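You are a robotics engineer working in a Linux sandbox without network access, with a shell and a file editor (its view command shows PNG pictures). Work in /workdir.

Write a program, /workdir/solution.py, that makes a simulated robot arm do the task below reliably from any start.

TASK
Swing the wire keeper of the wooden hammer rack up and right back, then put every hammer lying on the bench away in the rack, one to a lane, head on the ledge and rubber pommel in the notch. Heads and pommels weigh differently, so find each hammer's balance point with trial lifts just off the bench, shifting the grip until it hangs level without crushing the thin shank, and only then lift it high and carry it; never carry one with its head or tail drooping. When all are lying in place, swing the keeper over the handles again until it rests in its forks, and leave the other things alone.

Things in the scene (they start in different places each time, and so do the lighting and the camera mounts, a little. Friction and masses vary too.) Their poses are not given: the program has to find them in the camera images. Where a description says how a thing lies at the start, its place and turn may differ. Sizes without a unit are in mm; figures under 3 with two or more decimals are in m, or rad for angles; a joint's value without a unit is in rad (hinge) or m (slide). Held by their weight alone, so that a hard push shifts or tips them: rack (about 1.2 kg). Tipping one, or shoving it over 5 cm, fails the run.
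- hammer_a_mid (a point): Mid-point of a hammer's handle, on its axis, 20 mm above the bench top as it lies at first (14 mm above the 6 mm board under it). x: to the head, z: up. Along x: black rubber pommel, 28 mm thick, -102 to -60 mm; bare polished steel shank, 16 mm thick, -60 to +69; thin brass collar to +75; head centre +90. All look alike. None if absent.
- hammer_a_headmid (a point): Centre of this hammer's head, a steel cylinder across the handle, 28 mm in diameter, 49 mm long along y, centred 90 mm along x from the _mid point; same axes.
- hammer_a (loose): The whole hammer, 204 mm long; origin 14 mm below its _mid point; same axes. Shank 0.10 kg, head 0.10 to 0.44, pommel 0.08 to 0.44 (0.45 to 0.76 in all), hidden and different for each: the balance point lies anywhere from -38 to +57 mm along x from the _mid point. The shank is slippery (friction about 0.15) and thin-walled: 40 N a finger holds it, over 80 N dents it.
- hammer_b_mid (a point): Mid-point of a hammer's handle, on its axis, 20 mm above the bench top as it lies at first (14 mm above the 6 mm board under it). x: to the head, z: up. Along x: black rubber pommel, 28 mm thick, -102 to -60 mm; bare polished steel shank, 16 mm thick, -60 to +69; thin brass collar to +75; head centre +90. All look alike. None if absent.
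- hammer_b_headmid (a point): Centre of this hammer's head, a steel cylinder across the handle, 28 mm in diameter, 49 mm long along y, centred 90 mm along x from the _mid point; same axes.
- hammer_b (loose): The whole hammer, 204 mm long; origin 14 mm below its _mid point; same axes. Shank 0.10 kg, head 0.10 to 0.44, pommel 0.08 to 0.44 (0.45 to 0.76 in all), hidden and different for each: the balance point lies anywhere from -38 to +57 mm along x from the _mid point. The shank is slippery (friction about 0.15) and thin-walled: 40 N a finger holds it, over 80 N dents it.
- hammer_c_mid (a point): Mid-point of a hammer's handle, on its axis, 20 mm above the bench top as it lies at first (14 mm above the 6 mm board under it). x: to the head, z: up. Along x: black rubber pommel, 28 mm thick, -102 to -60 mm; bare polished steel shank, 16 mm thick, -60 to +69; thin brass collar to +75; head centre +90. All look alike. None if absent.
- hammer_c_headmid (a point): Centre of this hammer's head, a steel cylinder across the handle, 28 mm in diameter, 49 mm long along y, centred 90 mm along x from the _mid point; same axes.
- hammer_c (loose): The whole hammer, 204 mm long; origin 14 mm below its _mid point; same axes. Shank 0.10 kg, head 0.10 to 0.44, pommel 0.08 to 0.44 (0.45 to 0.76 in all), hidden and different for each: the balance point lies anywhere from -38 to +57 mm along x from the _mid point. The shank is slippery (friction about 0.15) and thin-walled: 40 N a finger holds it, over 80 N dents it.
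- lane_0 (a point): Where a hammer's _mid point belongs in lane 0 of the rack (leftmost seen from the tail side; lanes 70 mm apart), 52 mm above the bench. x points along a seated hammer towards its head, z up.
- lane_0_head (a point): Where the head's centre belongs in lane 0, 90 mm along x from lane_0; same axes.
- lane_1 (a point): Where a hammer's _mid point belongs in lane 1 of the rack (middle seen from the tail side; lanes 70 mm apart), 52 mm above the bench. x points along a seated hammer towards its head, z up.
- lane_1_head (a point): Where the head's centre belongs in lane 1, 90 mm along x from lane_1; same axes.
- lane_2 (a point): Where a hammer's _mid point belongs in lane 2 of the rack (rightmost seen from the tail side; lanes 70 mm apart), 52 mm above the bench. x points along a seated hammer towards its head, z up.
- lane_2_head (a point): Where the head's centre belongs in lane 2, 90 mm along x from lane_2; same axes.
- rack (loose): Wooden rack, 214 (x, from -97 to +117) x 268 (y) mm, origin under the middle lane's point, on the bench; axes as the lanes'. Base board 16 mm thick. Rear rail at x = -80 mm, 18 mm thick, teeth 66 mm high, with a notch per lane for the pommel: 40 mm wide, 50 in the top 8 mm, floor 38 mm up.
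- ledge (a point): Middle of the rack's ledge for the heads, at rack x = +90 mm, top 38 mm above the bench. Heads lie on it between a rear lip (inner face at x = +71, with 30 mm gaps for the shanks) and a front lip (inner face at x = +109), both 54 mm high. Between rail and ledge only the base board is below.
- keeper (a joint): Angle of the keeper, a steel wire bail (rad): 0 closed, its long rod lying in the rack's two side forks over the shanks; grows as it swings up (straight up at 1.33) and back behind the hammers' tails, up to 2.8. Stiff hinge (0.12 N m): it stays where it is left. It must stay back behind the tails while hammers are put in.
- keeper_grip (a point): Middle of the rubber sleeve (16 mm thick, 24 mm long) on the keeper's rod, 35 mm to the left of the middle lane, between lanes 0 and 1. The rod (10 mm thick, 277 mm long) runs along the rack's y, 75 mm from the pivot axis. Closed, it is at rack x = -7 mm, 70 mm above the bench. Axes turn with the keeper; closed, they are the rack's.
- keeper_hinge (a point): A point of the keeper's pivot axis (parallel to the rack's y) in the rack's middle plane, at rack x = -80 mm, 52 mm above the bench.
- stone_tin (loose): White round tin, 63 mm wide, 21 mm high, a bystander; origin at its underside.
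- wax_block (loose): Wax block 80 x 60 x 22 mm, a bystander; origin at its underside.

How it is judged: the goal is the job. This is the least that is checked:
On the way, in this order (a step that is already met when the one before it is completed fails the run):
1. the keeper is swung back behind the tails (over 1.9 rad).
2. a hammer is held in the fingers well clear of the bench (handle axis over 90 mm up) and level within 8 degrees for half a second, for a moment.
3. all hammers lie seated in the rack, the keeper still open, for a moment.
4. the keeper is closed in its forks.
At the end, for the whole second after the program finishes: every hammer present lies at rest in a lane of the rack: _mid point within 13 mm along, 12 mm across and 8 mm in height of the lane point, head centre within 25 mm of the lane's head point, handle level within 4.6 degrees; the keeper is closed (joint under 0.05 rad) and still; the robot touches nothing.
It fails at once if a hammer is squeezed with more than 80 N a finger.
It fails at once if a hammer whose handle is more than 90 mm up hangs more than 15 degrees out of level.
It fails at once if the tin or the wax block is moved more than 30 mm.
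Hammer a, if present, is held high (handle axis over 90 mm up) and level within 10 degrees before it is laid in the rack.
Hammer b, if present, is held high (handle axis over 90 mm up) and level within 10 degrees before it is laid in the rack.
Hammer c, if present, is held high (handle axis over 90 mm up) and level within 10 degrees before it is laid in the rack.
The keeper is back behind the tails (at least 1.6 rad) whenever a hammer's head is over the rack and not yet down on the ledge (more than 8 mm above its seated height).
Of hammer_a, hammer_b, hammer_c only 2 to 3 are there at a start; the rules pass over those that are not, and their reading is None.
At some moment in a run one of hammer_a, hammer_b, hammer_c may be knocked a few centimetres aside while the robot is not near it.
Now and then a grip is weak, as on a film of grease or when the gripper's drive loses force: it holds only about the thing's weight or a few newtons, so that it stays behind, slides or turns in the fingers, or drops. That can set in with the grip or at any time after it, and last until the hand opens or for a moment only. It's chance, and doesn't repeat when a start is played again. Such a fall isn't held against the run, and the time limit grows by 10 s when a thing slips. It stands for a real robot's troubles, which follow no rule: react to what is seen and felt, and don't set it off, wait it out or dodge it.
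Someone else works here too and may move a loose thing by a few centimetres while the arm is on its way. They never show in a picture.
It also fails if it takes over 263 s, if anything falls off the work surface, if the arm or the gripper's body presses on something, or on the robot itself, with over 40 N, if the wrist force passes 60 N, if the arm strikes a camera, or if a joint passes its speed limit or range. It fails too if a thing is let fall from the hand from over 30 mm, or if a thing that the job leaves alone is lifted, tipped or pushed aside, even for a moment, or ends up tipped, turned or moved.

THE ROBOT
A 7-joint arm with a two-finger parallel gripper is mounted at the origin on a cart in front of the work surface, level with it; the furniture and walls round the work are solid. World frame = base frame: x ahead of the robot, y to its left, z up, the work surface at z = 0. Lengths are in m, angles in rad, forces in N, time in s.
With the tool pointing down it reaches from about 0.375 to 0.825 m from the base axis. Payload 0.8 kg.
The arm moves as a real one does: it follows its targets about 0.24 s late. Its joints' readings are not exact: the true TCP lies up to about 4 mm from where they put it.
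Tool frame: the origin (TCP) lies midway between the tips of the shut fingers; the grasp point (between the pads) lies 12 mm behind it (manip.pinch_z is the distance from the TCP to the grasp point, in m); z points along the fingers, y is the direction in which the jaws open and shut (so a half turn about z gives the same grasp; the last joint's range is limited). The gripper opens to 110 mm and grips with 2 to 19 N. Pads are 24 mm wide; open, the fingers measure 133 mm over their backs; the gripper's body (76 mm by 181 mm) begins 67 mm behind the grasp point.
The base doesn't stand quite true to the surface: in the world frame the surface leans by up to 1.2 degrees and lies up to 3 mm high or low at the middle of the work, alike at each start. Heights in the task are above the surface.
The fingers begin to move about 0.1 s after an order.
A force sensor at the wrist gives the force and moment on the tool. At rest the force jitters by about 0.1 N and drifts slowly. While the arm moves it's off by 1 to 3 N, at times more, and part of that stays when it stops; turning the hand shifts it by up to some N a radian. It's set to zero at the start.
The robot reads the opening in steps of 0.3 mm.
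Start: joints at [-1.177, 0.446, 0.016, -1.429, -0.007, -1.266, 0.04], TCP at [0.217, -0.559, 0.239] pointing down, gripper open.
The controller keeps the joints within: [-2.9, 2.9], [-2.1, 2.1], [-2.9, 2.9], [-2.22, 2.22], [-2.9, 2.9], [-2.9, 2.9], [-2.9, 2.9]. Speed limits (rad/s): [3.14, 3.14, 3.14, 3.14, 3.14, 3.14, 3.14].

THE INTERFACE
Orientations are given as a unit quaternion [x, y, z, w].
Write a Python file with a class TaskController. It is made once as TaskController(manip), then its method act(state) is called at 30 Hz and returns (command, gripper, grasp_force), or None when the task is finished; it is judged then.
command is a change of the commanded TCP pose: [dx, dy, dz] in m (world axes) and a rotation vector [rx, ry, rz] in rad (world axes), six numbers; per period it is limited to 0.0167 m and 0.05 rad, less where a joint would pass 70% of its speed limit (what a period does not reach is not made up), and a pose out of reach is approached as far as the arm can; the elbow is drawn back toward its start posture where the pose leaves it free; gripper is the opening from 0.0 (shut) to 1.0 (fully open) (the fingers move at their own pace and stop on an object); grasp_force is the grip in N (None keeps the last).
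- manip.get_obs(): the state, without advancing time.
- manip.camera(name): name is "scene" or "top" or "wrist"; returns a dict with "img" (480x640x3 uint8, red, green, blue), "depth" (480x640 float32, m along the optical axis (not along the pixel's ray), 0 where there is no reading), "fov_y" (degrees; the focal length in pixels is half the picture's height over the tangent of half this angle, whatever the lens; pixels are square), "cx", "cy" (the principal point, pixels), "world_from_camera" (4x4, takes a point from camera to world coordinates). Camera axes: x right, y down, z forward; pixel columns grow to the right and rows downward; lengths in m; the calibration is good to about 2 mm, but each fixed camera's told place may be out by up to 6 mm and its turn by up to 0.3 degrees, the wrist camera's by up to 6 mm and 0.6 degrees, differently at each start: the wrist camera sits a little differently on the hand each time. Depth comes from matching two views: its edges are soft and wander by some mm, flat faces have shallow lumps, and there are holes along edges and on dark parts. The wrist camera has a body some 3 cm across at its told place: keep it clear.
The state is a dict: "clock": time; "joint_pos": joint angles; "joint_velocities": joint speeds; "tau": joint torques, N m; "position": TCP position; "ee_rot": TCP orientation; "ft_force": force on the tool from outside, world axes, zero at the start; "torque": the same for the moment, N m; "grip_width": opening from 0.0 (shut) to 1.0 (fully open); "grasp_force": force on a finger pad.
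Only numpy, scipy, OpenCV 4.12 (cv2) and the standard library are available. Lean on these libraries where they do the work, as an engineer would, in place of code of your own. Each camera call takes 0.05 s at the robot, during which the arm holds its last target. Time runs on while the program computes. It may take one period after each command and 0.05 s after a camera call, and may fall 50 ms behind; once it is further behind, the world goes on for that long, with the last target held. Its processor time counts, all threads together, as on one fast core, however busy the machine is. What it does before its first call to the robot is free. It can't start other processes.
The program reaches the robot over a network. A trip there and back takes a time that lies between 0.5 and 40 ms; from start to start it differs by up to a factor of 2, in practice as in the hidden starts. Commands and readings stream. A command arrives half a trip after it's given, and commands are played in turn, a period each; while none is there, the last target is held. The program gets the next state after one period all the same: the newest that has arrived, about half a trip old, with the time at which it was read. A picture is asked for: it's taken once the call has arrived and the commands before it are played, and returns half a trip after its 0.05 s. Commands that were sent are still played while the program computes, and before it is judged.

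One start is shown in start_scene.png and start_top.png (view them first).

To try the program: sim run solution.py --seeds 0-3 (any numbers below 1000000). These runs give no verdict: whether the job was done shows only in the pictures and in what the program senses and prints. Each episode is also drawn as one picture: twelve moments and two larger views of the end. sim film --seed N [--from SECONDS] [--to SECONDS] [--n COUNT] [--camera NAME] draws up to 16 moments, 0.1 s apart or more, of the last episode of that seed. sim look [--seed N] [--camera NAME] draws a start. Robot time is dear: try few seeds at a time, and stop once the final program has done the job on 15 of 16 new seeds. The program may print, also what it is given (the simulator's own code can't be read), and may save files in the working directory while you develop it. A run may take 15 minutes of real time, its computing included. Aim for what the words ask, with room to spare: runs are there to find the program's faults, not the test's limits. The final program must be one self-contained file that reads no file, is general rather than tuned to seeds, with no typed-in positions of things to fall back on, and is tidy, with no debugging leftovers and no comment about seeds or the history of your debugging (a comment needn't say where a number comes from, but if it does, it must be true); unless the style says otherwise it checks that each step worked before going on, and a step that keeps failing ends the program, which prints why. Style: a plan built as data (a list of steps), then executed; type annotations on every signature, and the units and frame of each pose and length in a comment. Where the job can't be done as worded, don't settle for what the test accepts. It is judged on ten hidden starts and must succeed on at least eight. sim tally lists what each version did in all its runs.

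View /workdir/start_scene.png

View /workdir/start_top.png

```bash
cd /workdir; ls -la; sim --help; sim run --help; sim film --help; sim look --help; python3 -V; nproc
```

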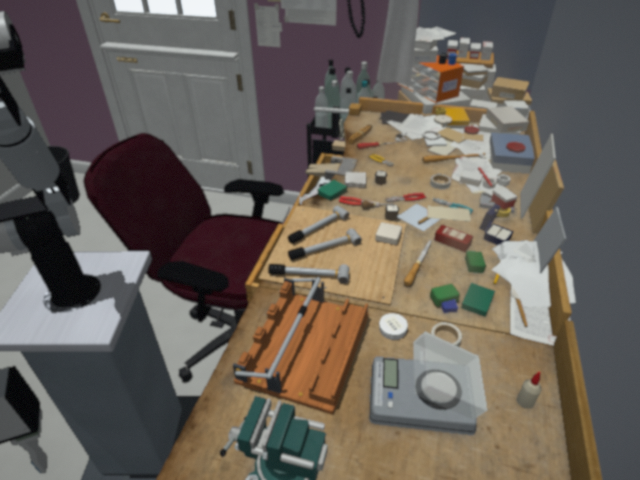

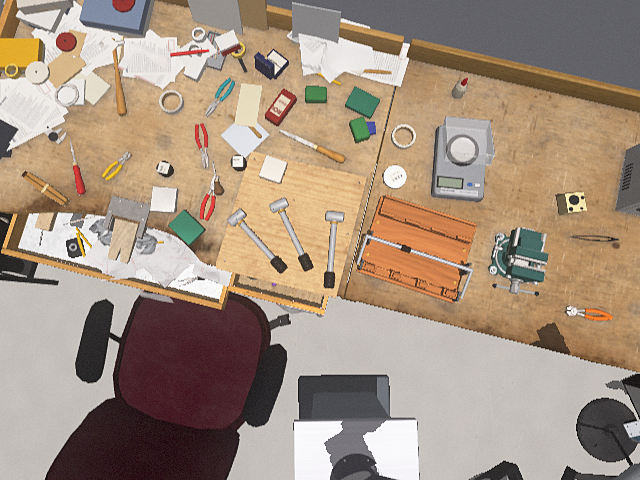

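```text
total 964
drwxr-xr-x  3 agent agent   4096 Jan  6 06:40 .
drwxr-xr-x 23 root  root    4096 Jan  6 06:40 ..
drwxr-xr-x  2 agent agent   4096 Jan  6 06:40 pics
-rw-r--r--  1 agent agent 399146 Jan  1  1970 start_scene.png
-rw-r--r--  1 agent agent 569394 Jan  1  1970 start_top.png
usage: sim [-h] {run,look,film,tally} ...

positional arguments:
  {run,look,film,tally}

options:
  -h, --help            show this help message and exit
usage: sim run [-h] [--seeds SEEDS] [--film] program

positional arguments:
  program

options:
  -h, --help     show this help message and exit
  --seeds SEEDS
  --film
usage: sim film [-h] [--seed SEED] [--from START] [--to STOP] [--n N]
                [--camera CAMERA]

options:
  -h, --help       show this help message and exit
  --seed SEED
  --from START
  --to STOP
  --n N
  --camera CAMERA
usage: sim look [-h] [--seed SEED] [--camera CAMERA]

options:
  -h, --help       show this help message and exit
  --seed SEED
  --camera CAMERA
Python 3.13.15
4
```

```bash
cd /workdir; mkdir -p dev; cat > dev/probe0.py <<'E'
import numpy as np, pickle, time, os
class TaskController:
    def __init__(s, manip):
        s.m=manip; s.n=0
        print([a for a in dir(manip) if not a.startswith('_')], manip.pinch_z)
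    def act(s, st):
        print(st)
        d={n:s.m.camera(n) for n in ('top','scene','wrist')}
        d['st']=st
        k=0
        while os.path.exists(f'/workdir/dev/p0_{k}.pkl'): k+=1
        pickle.dump(d,open(f'/workdir/dev/p0_{k}.pkl','wb'))
        for n in ('top','scene','wrist'):
            print(n,{a:b for a,b in d[n].items() if a not in('img','depth')})
        return None
E
time sim run dev/probe0.py --seeds 0-5; ls pics dev; sim tally
```

```text
seed 0: ran (1.56 s)
  peaks (forces smoothed over 0.04 s; joint_speed as a share of its limit): {'wrist_N': 0.1, 'joint_speed': 0.0}
  printed:
    ['MotionError', 'camera', 'get_obs', 'pinch_z'] 0.0115
    {'clock': 0.0, 'joint_pos': array([-1.17681968,  0.44683658,  0.01566268, -1.43009104, -0.00682978,
           -1.26620781,  0.04040678]), 'joint_velocities': array([-3.03046147e-03, -1.31334685e-03, -2.51089001e-03, -7.84081626e-06,
            1.70544316e-03,  3.57561306e-03,  4.81431994e-04]), 'tau': array([ 1.65807544e-01, -2.09795281e+01, -4.70039327e-01,  8.96551200e+00,
           -3.22796989e-01, -4.98842832e-03,  1.32964355e-02]), 'position': array([ 0.21678735, -0.55909386,  0.23776806]), 'ee_rot': array([ 8.25040757e-01, -5.65072721e-01, -5.62332086e-04, -5.03438891e-04]), 'ft_force': array([0., 0., 0.]), 'torque': array([-0.00299726, -0.00193874, -0.00450836]), 'grasp_force': 0.0, 'grip_width': 1.0006190823015295}
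    top {'fov_y': 48.96714112054283, 'cx': 316.46996703234873, 'cy': 236.01174421445742, 'world_from_camera': array([[ 0.00268339, -0.99281836,  0.11960146,  0.48465807],
           [-0.9999779 , -0.00339154, -0.00571778,  0.10845594],
           [ 0.00608235, -0.11958347, -0.99280552,  1.39211865],
           [ 0.        ,  0.        ,  0.        ,  1.        ]])}
    scene {'fov_y': 53.79128431906793, 'cx': 318.0826064715652, 'cy': 239.0451888451463, 'world_from_camera': array([[ 0.9994163 , -0.02917184, -0.01777801,  0.63538475],
           [-0.00448933, -0.62803789,  0.77816981, -0.84776138],
           [-0.03386591, -0.77763579, -0.62780226,  0.83339561],
           [ 0.        ,  0.        ,  0.        ,  1.        ]])}
    wrist {'fov_y': 53.2828845623611, 'cx': 317.0498681643676, 'cy': 242.22760250722234, 'world_from_camera': array([[-9.31954377e-01, -3.50940433e-01, -9.11144964e-02,
             2.29286601e-01],
           [-3.62575206e-01,  9.02399661e-01,  2.32839155e-01,
            -6.25389700e-01],
           [ 5.09016516e-04,  2.50031327e-01, -9.68237614e-01,
             3.89203330e-01],
           [ 0.00000000e+00,  0.00000000e+00,  0.00000000e+00,
             1.00000000e+00]])}
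seed 1: ran (1.57 s)
  peaks (forces smoothed over 0.04 s; joint_speed as a share of its limit): {'wrist_N': 0.1, 'joint_speed': 0.0}
  printed:
    ['MotionError', 'camera', 'get_obs', 'pinch_z'] 0.0115
    {'clock': 0.0, 'joint_pos': array([-1.17681515,  0.44684072,  0.01565637, -1.43009554, -0.0068285 ,
           -1.26619584,  0.04039783]), 'joint_velocities': array([-0.00260407, -0.00023047,  0.00305221,  0.00251467,  0.00207146,
            0.00136231,  0.00131681]), 'tau': array([ 1.67738295e-01, -2.09651614e+01, -4.63132769e-01,  8.98261385e+00,
           -3.09999385e-01,  5.29360713e-04,  1.30714928e-02]), 'position': array([ 0.21678756, -0.55909509,  0.23776396]), 'ee_rot': array([ 8.25042854e-01, -5.65069661e-01, -5.61322742e-04, -5.01965784e-04]), 'ft_force': array([0., 0., 0.]), 'torque': array([ 0.0044489 , -0.01017887,  0.00301152]), 'grasp_force': 0.0, 'grip_width': 1.0006190823015295}
    top {'fov_y': 48.96714112054283, 'cx': 316.46996703234873, 'cy': 236.01174421445742, 'world_from_camera': array([[-0.01915079, -0.99528055,  0.09513082,  0.48439075],
           [-0.99977682,  0.01821436, -0.01070228,  0.09774689],
           [ 0.00891902, -0.09531455, -0.99540725,  1.38768158],
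           [ 0.        ,  0.        ,  0.        ,  1.        ]])}
    scene {'fov_y': 53.79128431906793, 'cx': 318.0826064715652, 'cy': 239.0451888451463, 'world_from_camera': array([[ 0.99989437, -0.01442374,  0.00179164,  0.65158077],
           [-0.01049993, -0.63158966,  0.77523174, -0.82936598],
           [-0.01005016, -0.77516867, -0.63167439,  0.83583062],
           [ 0.        ,  0.        ,  0.        ,  1.        ]])}
    wrist {'fov_y': 53.2828845623611, 'cx': 317.0498681643676, 'cy': 242.22760250722234, 'world_from_camera': array([[-9.31954343e-01, -3.50940620e-01, -9.11141312e-02,
             2.29287122e-01],
           [-3.62575295e-01,  9.02399566e-01,  2.32839382e-01,
            -6.25389497e-01],
           [ 5.08555588e-04,  2.50031406e-01, -9.68237593e-01,
             3.89200708e-01],
           [ 0.00000000e+00,  0.00000000e+00,  0.00000000e+00,
             1.00000000e+00]])}
seed 2: ran (1.55 s)
  peaks (forces smoothed over 0.04 s; joint_speed as a share of its limit): {'wrist_N': 0.1, 'joint_speed': 0.0}
  printed:
    ['MotionError', 'camera', 'get_obs', 'pinch_z'] 0.0115
    {'clock': 0.0, 'joint_pos': array([-1.17680906,  0.44684088,  0.01565928, -1.43009146, -0.00683342,
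           -1.26619221,  0.04040085]), 'joint_velocities': array([ 0.00170306,  0.00093293,  0.00165139, -0.00213359,  0.00171151,
           -0.00012549,  0.00041547]), 'tau': array([ 1.65548365e-01, -2.09783484e+01, -4.84604820e-01,  8.96535529e+00,
           -3.18861100e-01, -4.01338619e-03, -2.24333666e-03]), 'position': array([ 0.21679234, -0.55909647,  0.23776554]), 'ee_rot': array([ 8.25044878e-01, -5.65066712e-01, -5.59030519e-04, -4.98490723e-04]), 'ft_force': array([0., 0., 0.]), 'torque': array([ 0.00112044,  0.0058454 , -0.00318363]), 'grasp_force': 0.0, 'grip_width': 1.0006190823015295}
    top {'fov_y': 48.96714112054283, 'cx': 316.46996703234873, 'cy': 236.01174421445742, 'world_from_camera': array([[-2.92870198e-02, -9.92825079e-01,  1.15933748e-01,
             4.70945340e-01],
           [-9.99568818e-01,  2.93340509e-02, -1.30083235e-03,
             9.03421508e-02],
           [-2.10930748e-03, -1.15921857e-01, -9.93256097e-01,
             1.41671411e+00],
           [ 0.00000000e+00,  0.00000000e+00,  0.00000000e+00,
             1.00000000e+00]])}
    scene {'fov_y': 53.79128431906793, 'cx': 318.0826064715652, 'cy': 239.0451888451463, 'world_from_camera': array([[ 0.99997563,  0.00121087, -0.00687542,  0.63080391],
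           [ 0.00607277, -0.63667468,  0.7711086 , -0.84802569],
           [-0.00344369, -0.77113156, -0.63666652,  0.84203408],
           [ 0.        ,  0.        ,  0.        ,  1.        ]])}
    wrist {'fov_y': 53.2828845623611, 'cx': 317.0498681643676, 'cy': 242.22760250722234, 'world_from_camera': array([[-9.31954454e-01, -3.50940380e-01, -9.11139103e-02,
             2.29282654e-01],
           [-3.62575009e-01,  9.02399605e-01,  2.32839681e-01,
            -6.25393708e-01],
           [ 5.08310579e-04,  2.50031604e-01, -9.68237542e-01,
             3.89200502e-01],
           [ 0.00000000e+00,  0.00000000e+00,  0.00000000e+00,
             1.00000000e+00]])}
seed 3: ran (1.52 s)
  peaks (forces smoothed over 0.04 s; joint_speed as a share of its limit): {'wrist_N': 0.1, 'joint_speed': 0.0}
  printed:
    ['MotionError', 'camera', 'get_obs', 'pinch_z'] 0.0115
    {'clock': 0.0, 'joint_pos': array([-1.17681345,  0.44684006,  0.01565476, -1.43009197, -0.00682241,
           -1.26619823,  0.04040228]), 'joint_velocities': array([ 1.81022127e-04,  1.50840466e-03, -6.71452865e-04, -1.45468952e-03,
            2.98830905e-04, -2.62515505e-03,  3.52211652e-05]), 'tau': array([ 1.80134230e-01, -2.09722133e+01, -4.77104165e-01,  8.95223494e+00,
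           -3.19234606e-01,  4.32536121e-03,  1.60698681e-02]), 'position': array([ 0.21678948, -0.55909495,  0.23776562]), 'ee_rot': array([ 8.25041146e-01, -5.65072155e-01, -5.59194712e-04, -5.03636263e-04]), 'ft_force': array([0., 0., 0.]), 'torque': array([-0.00296093, -0.00411623, -0.00629443]), 'grasp_force': 0.0, 'grip_width': 1.0006190823015295}
    top {'fov_y': 48.96714112054283, 'cx': 316.46996703234873, 'cy': 236.01174421445742, 'world_from_camera': array([[-1.24629070e-02, -9.94647491e-01,  1.02572148e-01,
             4.86145303e-01],
           [-9.99922313e-01,  1.23757276e-02, -1.48629456e-03,
             8.98946862e-02],
           [ 2.08934195e-04, -1.02582703e-01, -9.94724457e-01,
             1.41148416e+00],
           [ 0.00000000e+00,  0.00000000e+00,  0.00000000e+00,
             1.00000000e+00]])}
    scene {'fov_y': 53.79128431906793, 'cx': 318.0826064715652, 'cy': 239.0451888451463, 'world_from_camera': array([[ 0.99961173,  0.02439017, -0.0134725 ,  0.64039783],
           [ 0.02581357, -0.62857912,  0.77731714, -0.83633221],
           [ 0.01049036, -0.77736311, -0.62896466,  0.84615625],
           [ 0.        ,  0.        ,  0.        ,  1.        ]])}
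    wrist {'fov_y': 53.2828845623611, 'cx': 317.0498681643676, 'cy': 242.22760250722234, 'world_from_camera': array([[-9.31953870e-01, -3.50941863e-01, -9.11141746e-02,
             2.29285941e-01],
           [-3.62576510e-01,  9.02399072e-01,  2.32839406e-01,
            -6.25390963e-01],
           [ 5.08251673e-04,  2.50031445e-01, -9.68237584e-01,
             3.89201216e-01],
           [ 0.00000000e+00,  0.00000000e+00,  0.00000000e+00,
             1.00000000e+00]])}
seed 4: ran (1.57 s)
  peaks (forces smoothed over 0.04 s; joint_speed as a share of its limit): {'wrist_N': 0.1, 'joint_speed': 0.0}
  printed:
    ['MotionError', 'camera', 'get_obs', 'pinch_z'] 0.0115
    {'clock': 0.0, 'joint_pos': array([-1.17681409,  0.44684091,  0.015658  , -1.43008835, -0.00682756,
           -1.26619854,  0.04039246]), 'joint_velocities': array([-9.57658968e-04, -1.40058858e-03, -1.43466944e-03,  6.79843949e-04,
            1.41715142e-03, -1.43508461e-03,  2.76609703e-05]), 'tau': array([ 1.70704076e-01, -2.09899753e+01, -4.82354195e-01,  8.96798996e+00,
           -3.25770160e-01,  1.48999781e-02, -5.72364881e-03]), 'position': array([ 0.2167901 , -0.55909655,  0.23776661]), 'ee_rot': array([ 8.25044998e-01, -5.65066533e-01, -5.59066922e-04, -5.01493048e-04]), 'ft_force': array([0., 0., 0.]), 'torque': array([ 0.01169139, -0.00839724,  0.01255522]), 'grasp_force': 0.0, 'grip_width': 1.0006190823015295}
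    top {'fov_y': 48.96714112054283, 'cx': 316.46996703234873, 'cy': 236.01174421445742, 'world_from_camera': array([[-0.03267891, -0.99205373,  0.12149689,  0.48654753],
           [-0.99942488,  0.03133383, -0.01296557,  0.0959395 ],
           [ 0.00905558, -0.12185071, -0.99250713,  1.38426555],
           [ 0.        ,  0.        ,  0.        ,  1.        ]])}
    scene {'fov_y': 53.79128431906793, 'cx': 318.0826064715652, 'cy': 239.0451888451463, 'world_from_camera': array([[ 0.99995377, -0.00187848, -0.0094301 ,  0.64699743],
           [ 0.00591692, -0.65284553,  0.75746796, -0.82547532],
           [-0.00757929, -0.75748874, -0.65280424,  0.85751542],
           [ 0.        ,  0.        ,  0.        ,  1.        ]])}
    wrist {'fov_y': 53.2828845623611, 'cx': 317.0498681643676, 'cy': 242.22760250722234, 'world_from_camera': array([[-9.31954343e-01, -3.50940620e-01, -9.11141312e-02,
             2.29288850e-01],
           [-3.62575295e-01,  9.02399566e-01,  2.32839382e-01,
            -6.25387888e-01],
           [ 5.08555588e-04,  2.50031406e-01, -9.68237593e-01,
             3.89200255e-01],
           [ 0.00000000e+00,  0.00000000e+00,  0.00000000e+00,
             1.00000000e+00]])}
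seed 5: ran (1.55 s)
  peaks (forces smoothed over 0.04 s; joint_speed as a share of its limit): {'wrist_N': 0.1, 'joint_speed': 0.0}
  printed:
    ['MotionError', 'camera', 'get_obs', 'pinch_z'] 0.0115
    {'clock': 0.0, 'joint_pos': array([-1.17681311,  0.44683612,  0.01565683, -1.43009887, -0.0068267 ,
           -1.26620422,  0.04039109]), 'joint_velocities': array([-1.54479001e-03, -2.69044631e-03,  7.90661965e-04, -5.32955891e-05,
            1.58410428e-03, -4.52856425e-03, -1.66291532e-03]), 'tau': array([ 1.76696358e-01, -2.09934647e+01, -4.69186959e-01,  8.94562207e+00,
           -3.28362651e-01, -7.58131324e-03,  1.91592363e-02]), 'position': array([ 0.21678787, -0.55909085,  0.23776533]), 'ee_rot': array([ 8.25045305e-01, -5.65066077e-01, -5.63838265e-04, -5.04636658e-04]), 'ft_force': array([0., 0., 0.]), 'torque': array([-0.00098806,  0.00264472,  0.00423951]), 'grasp_force': 0.0, 'grip_width': 1.0006190823015295}
    top {'fov_y': 48.96714112054283, 'cx': 316.46996703234873, 'cy': 236.01174421445742, 'world_from_camera': array([[-0.01972302, -0.99167728,  0.12722883,  0.46126086],
           [-0.99978909,  0.01883356, -0.00819038,  0.09624875],
           [ 0.00572604, -0.12736354, -0.99183957,  1.41452106],
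           [ 0.        ,  0.        ,  0.        ,  1.        ]])}
    scene {'fov_y': 53.79128431906793, 'cx': 318.0826064715652, 'cy': 239.0451888451463, 'world_from_camera': array([[ 0.99942392, -0.03325617,  0.00677159,  0.64229898],
           [-0.02603259, -0.6231811 ,  0.78164417, -0.82009674],
           [-0.02177456, -0.78137017, -0.62368785,  0.83448064],
           [ 0.        ,  0.        ,  0.        ,  1.        ]])}
    wrist {'fov_y': 53.2828845623611, 'cx': 317.0498681643676, 'cy': 242.22760250722234, 'world_from_camera': array([[-9.31954454e-01, -3.50940380e-01, -9.11139103e-02,
             2.29282251e-01],
           [-3.62575009e-01,  9.02399605e-01,  2.32839681e-01,
            -6.25393980e-01],
           [ 5.08310579e-04,  2.50031604e-01, -9.68237542e-01,
             3.89201933e-01],
           [ 0.00000000e+00,  0.00000000e+00,  0.00000000e+00,
             1.00000000e+00]])}
6 run
dev:
p0_0.pkl
p0_1.pkl
p0_2.pkl
p0_3.pkl
p0_4.pkl
p0_5.pkl
probe0.py

pics:
version 1, dev/probe0.py: 6 runs, on seeds 0-5; peak wrist force 0 N, highest fall 0 mm, largest shift of a thing to be left alone 0 mm
The program as it stands hasn't run.

real	0m21.662s
user	0m0.031s
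sys	0m0.008s
```

```bash
cd /workdir; cat > dev/v.py <<'E'
import numpy as np, pickle, cv2
def cloud(c):
    h,w=c['depth'].shape; f=h/2/np.tan(np.radians(c['fov_y'])/2)
    u,v=np.meshgrid(np.arange(w),np.arange(h)); d=c['depth']
    P=np.stack([(u-c['cx'])/f*d,(v-c['cy'])/f*d,d],-1)
    T=c['world_from_camera']; return P@T[:3,:3].T+T[:3,3]
def hmap(c,lo=-0.02,hi=0.1):
    z=cloud(c)[...,2]; im=cv2.applyColorMap(np.clip((z-lo)/(hi-lo)*255,0,255).astype(np.uint8),cv2.COLORMAP_TURBO); im[c['depth']==0]=0; return im
E
cat > dev/a.py <<'E'
from v import *
rows=[];rows2=[]
for k in range(6):
    d=pickle.load(open(f'p0_{k}.pkl','rb'));c=d['top']
    rows.append(cv2.resize(c['img'][120:340,180:520,::-1],None,fx=2,fy=2,interpolation=cv2.INTER_CUBIC))
    rows2.append(cv2.resize(hmap(c)[120:340,180:520],None,fx=2,fy=2,interpolation=0))
cv2.imwrite('o.png',np.vstack([np.hstack(rows[i:i+2]) for i in (0,2,4)]))
cv2.imwrite('o2.png',np.vstack([np.hstack(rows2[i:i+2]) for i in (0,2,4)]))
d=pickle.load(open(f'p0_0.pkl','rb'))
cv2.imwrite('o3.png',np.vstack([np.hstack([d[n]['img'][...,::-1],hmap(d[n],-0.02,0.2)]) for n in ('top','scene','wrist')]))
E
cd dev; python3 a.py
```

View /workdir/dev/o.png

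View /workdir/dev/o2.png

View /workdir/dev/o3.png

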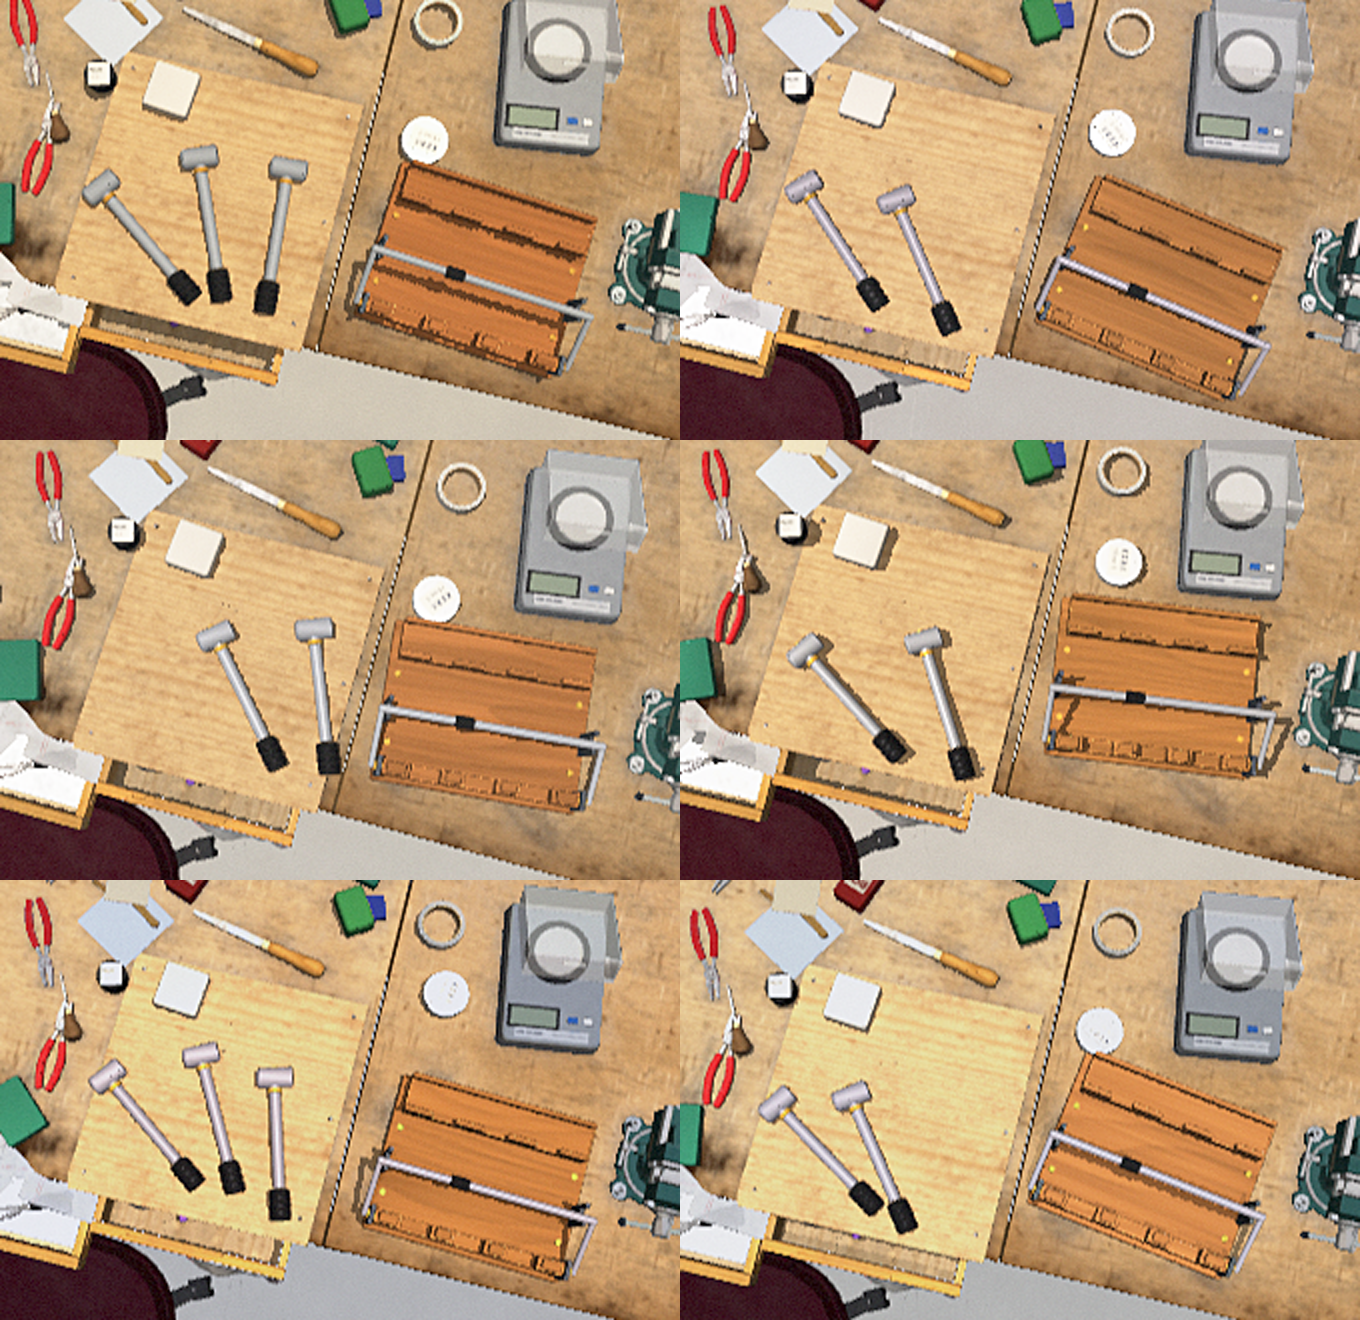

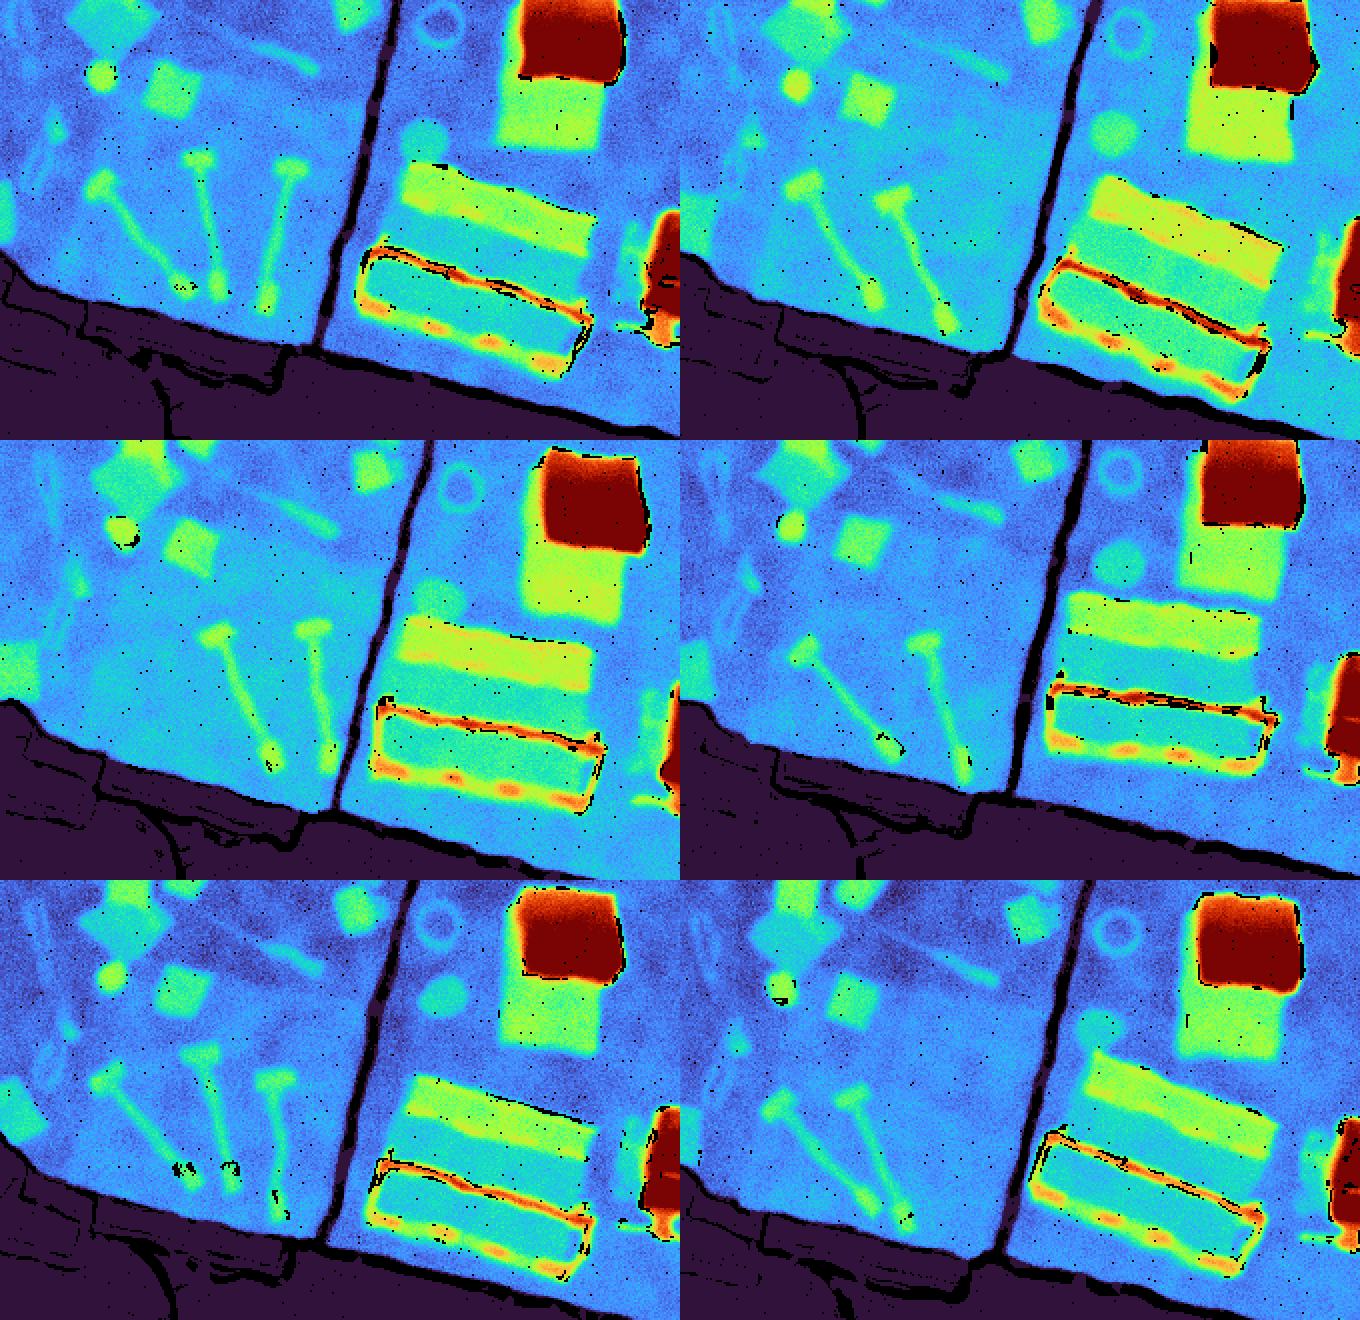

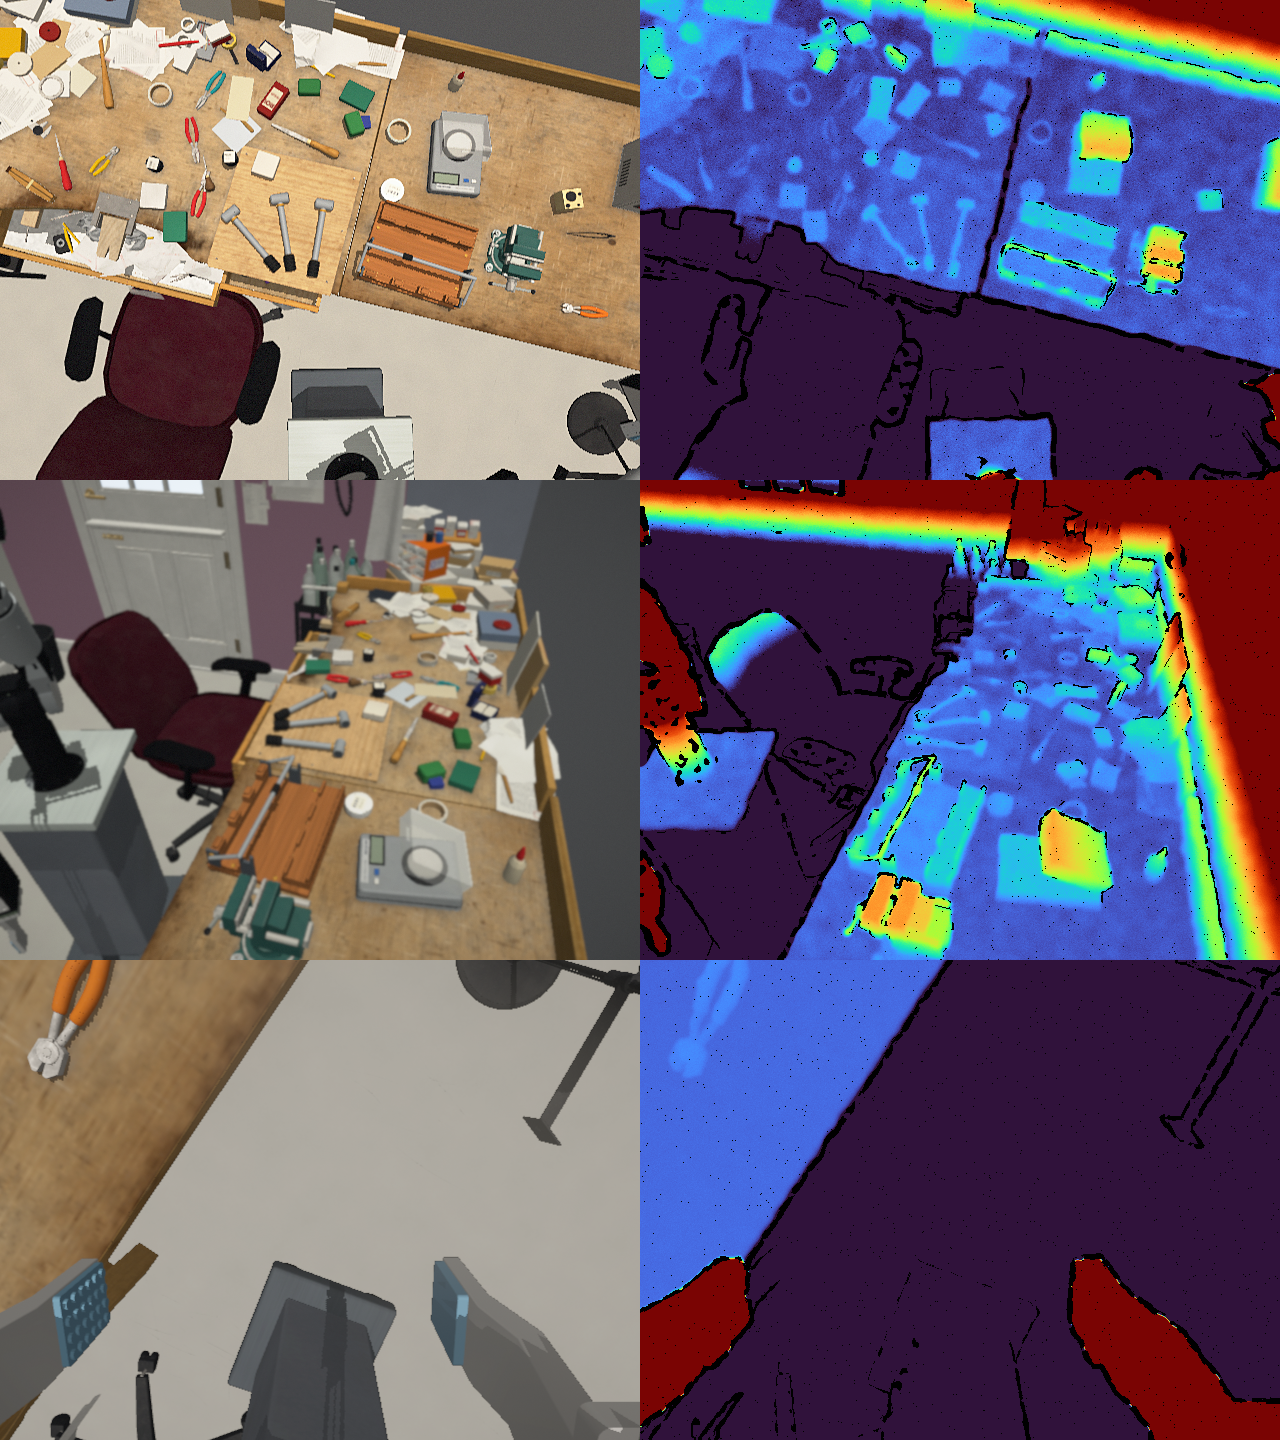

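```bash
cd /workdir/dev; cat > a.py <<'E'
from v import *
d=pickle.load(open(f'p0_0.pkl','rb'));c=d['top'];P=cloud(c)
for n,(u,v) in dict(head=(289,169),pom=(266,297),sleeve=(456,273),l=(377,249),r=(590,318),h2=(198,157),p2=(219,286)).items():
    print(n,P[120+v//2,180+u//2])
ims=[]
for k in range(6):
    d=pickle.load(open(f'p0_{k}.pkl','rb'));c=d['wrist'];ims.append(c['img'][260:,:,::-1])
    from scipy.spatial.transform import Rotation as R
    P=cloud(c); st=d['st']; Q=(P-st['position'])@R.from_quat(st['ee_rot']).as_matrix()
    im=c['img'].astype(int); m=(im[...,2]>im[...,0]+25)&(c['depth']>0)&(c['depth']<.25)
    for s in (-1,1):
        mm=m&(Q[...,1]*s>0); v,u=np.nonzero(mm); print(k,s,mm.sum(),np.round(np.median(Q[mm],0)*1e3,1),u.mean().round(1),v.mean().round(1))
cv2.imwrite('o.png',np.vstack([np.hstack(ims[i:i+2]) for i in (0,2,4)]))
E
python3 a.py
```

View /workdir/dev/o.png

```text
head [0.69749545 0.06194403 0.02997862]
pom [0.53154959 0.09366782 0.03272789]
sleeve [ 0.55500648 -0.14214636  0.08468256]
l [ 0.58748782 -0.04492244  0.07414878]
r [ 0.49514064 -0.30914629  0.07424349]
h2 [0.71469805 0.17858391 0.03388054]
p2 [0.54540529 0.15494903 0.0356703 ]
0 -1 3683 [ -1.4 -58.6 -21.2] 80.3 352.5
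0 1 1056 [  2.5  52.7 -29.4] 457.3 354.3
1 -1 3625 [  1.7 -54.2 -23.5] 90.4 346.6
1 1 2761 [  1.6  56.  -24.1] 466.1 346.5
2 -1 3479 [ -2.1 -52.6 -22.6] 98.5 356.8
2 1 2820 [ -2.1  57.8 -22.5] 469.8 355.5
3 -1 3344 [ -3.2 -53.6 -19.2] 100.2 353.9
3 1 2623 [ -3.5  56.7 -20.9] 463.9 357.1
4 -1 2885 [  5.6 -53.  -17.8] 100.5 326.0
4 1 2652 [  5.1  57.2 -19.3] 466.4 328.4
5 -1 3256 [  1.8 -54.4 -15.7] 100.4 334.4
5 1 1464 [  4.3  56.1 -23.3] 464.5 336.0
```

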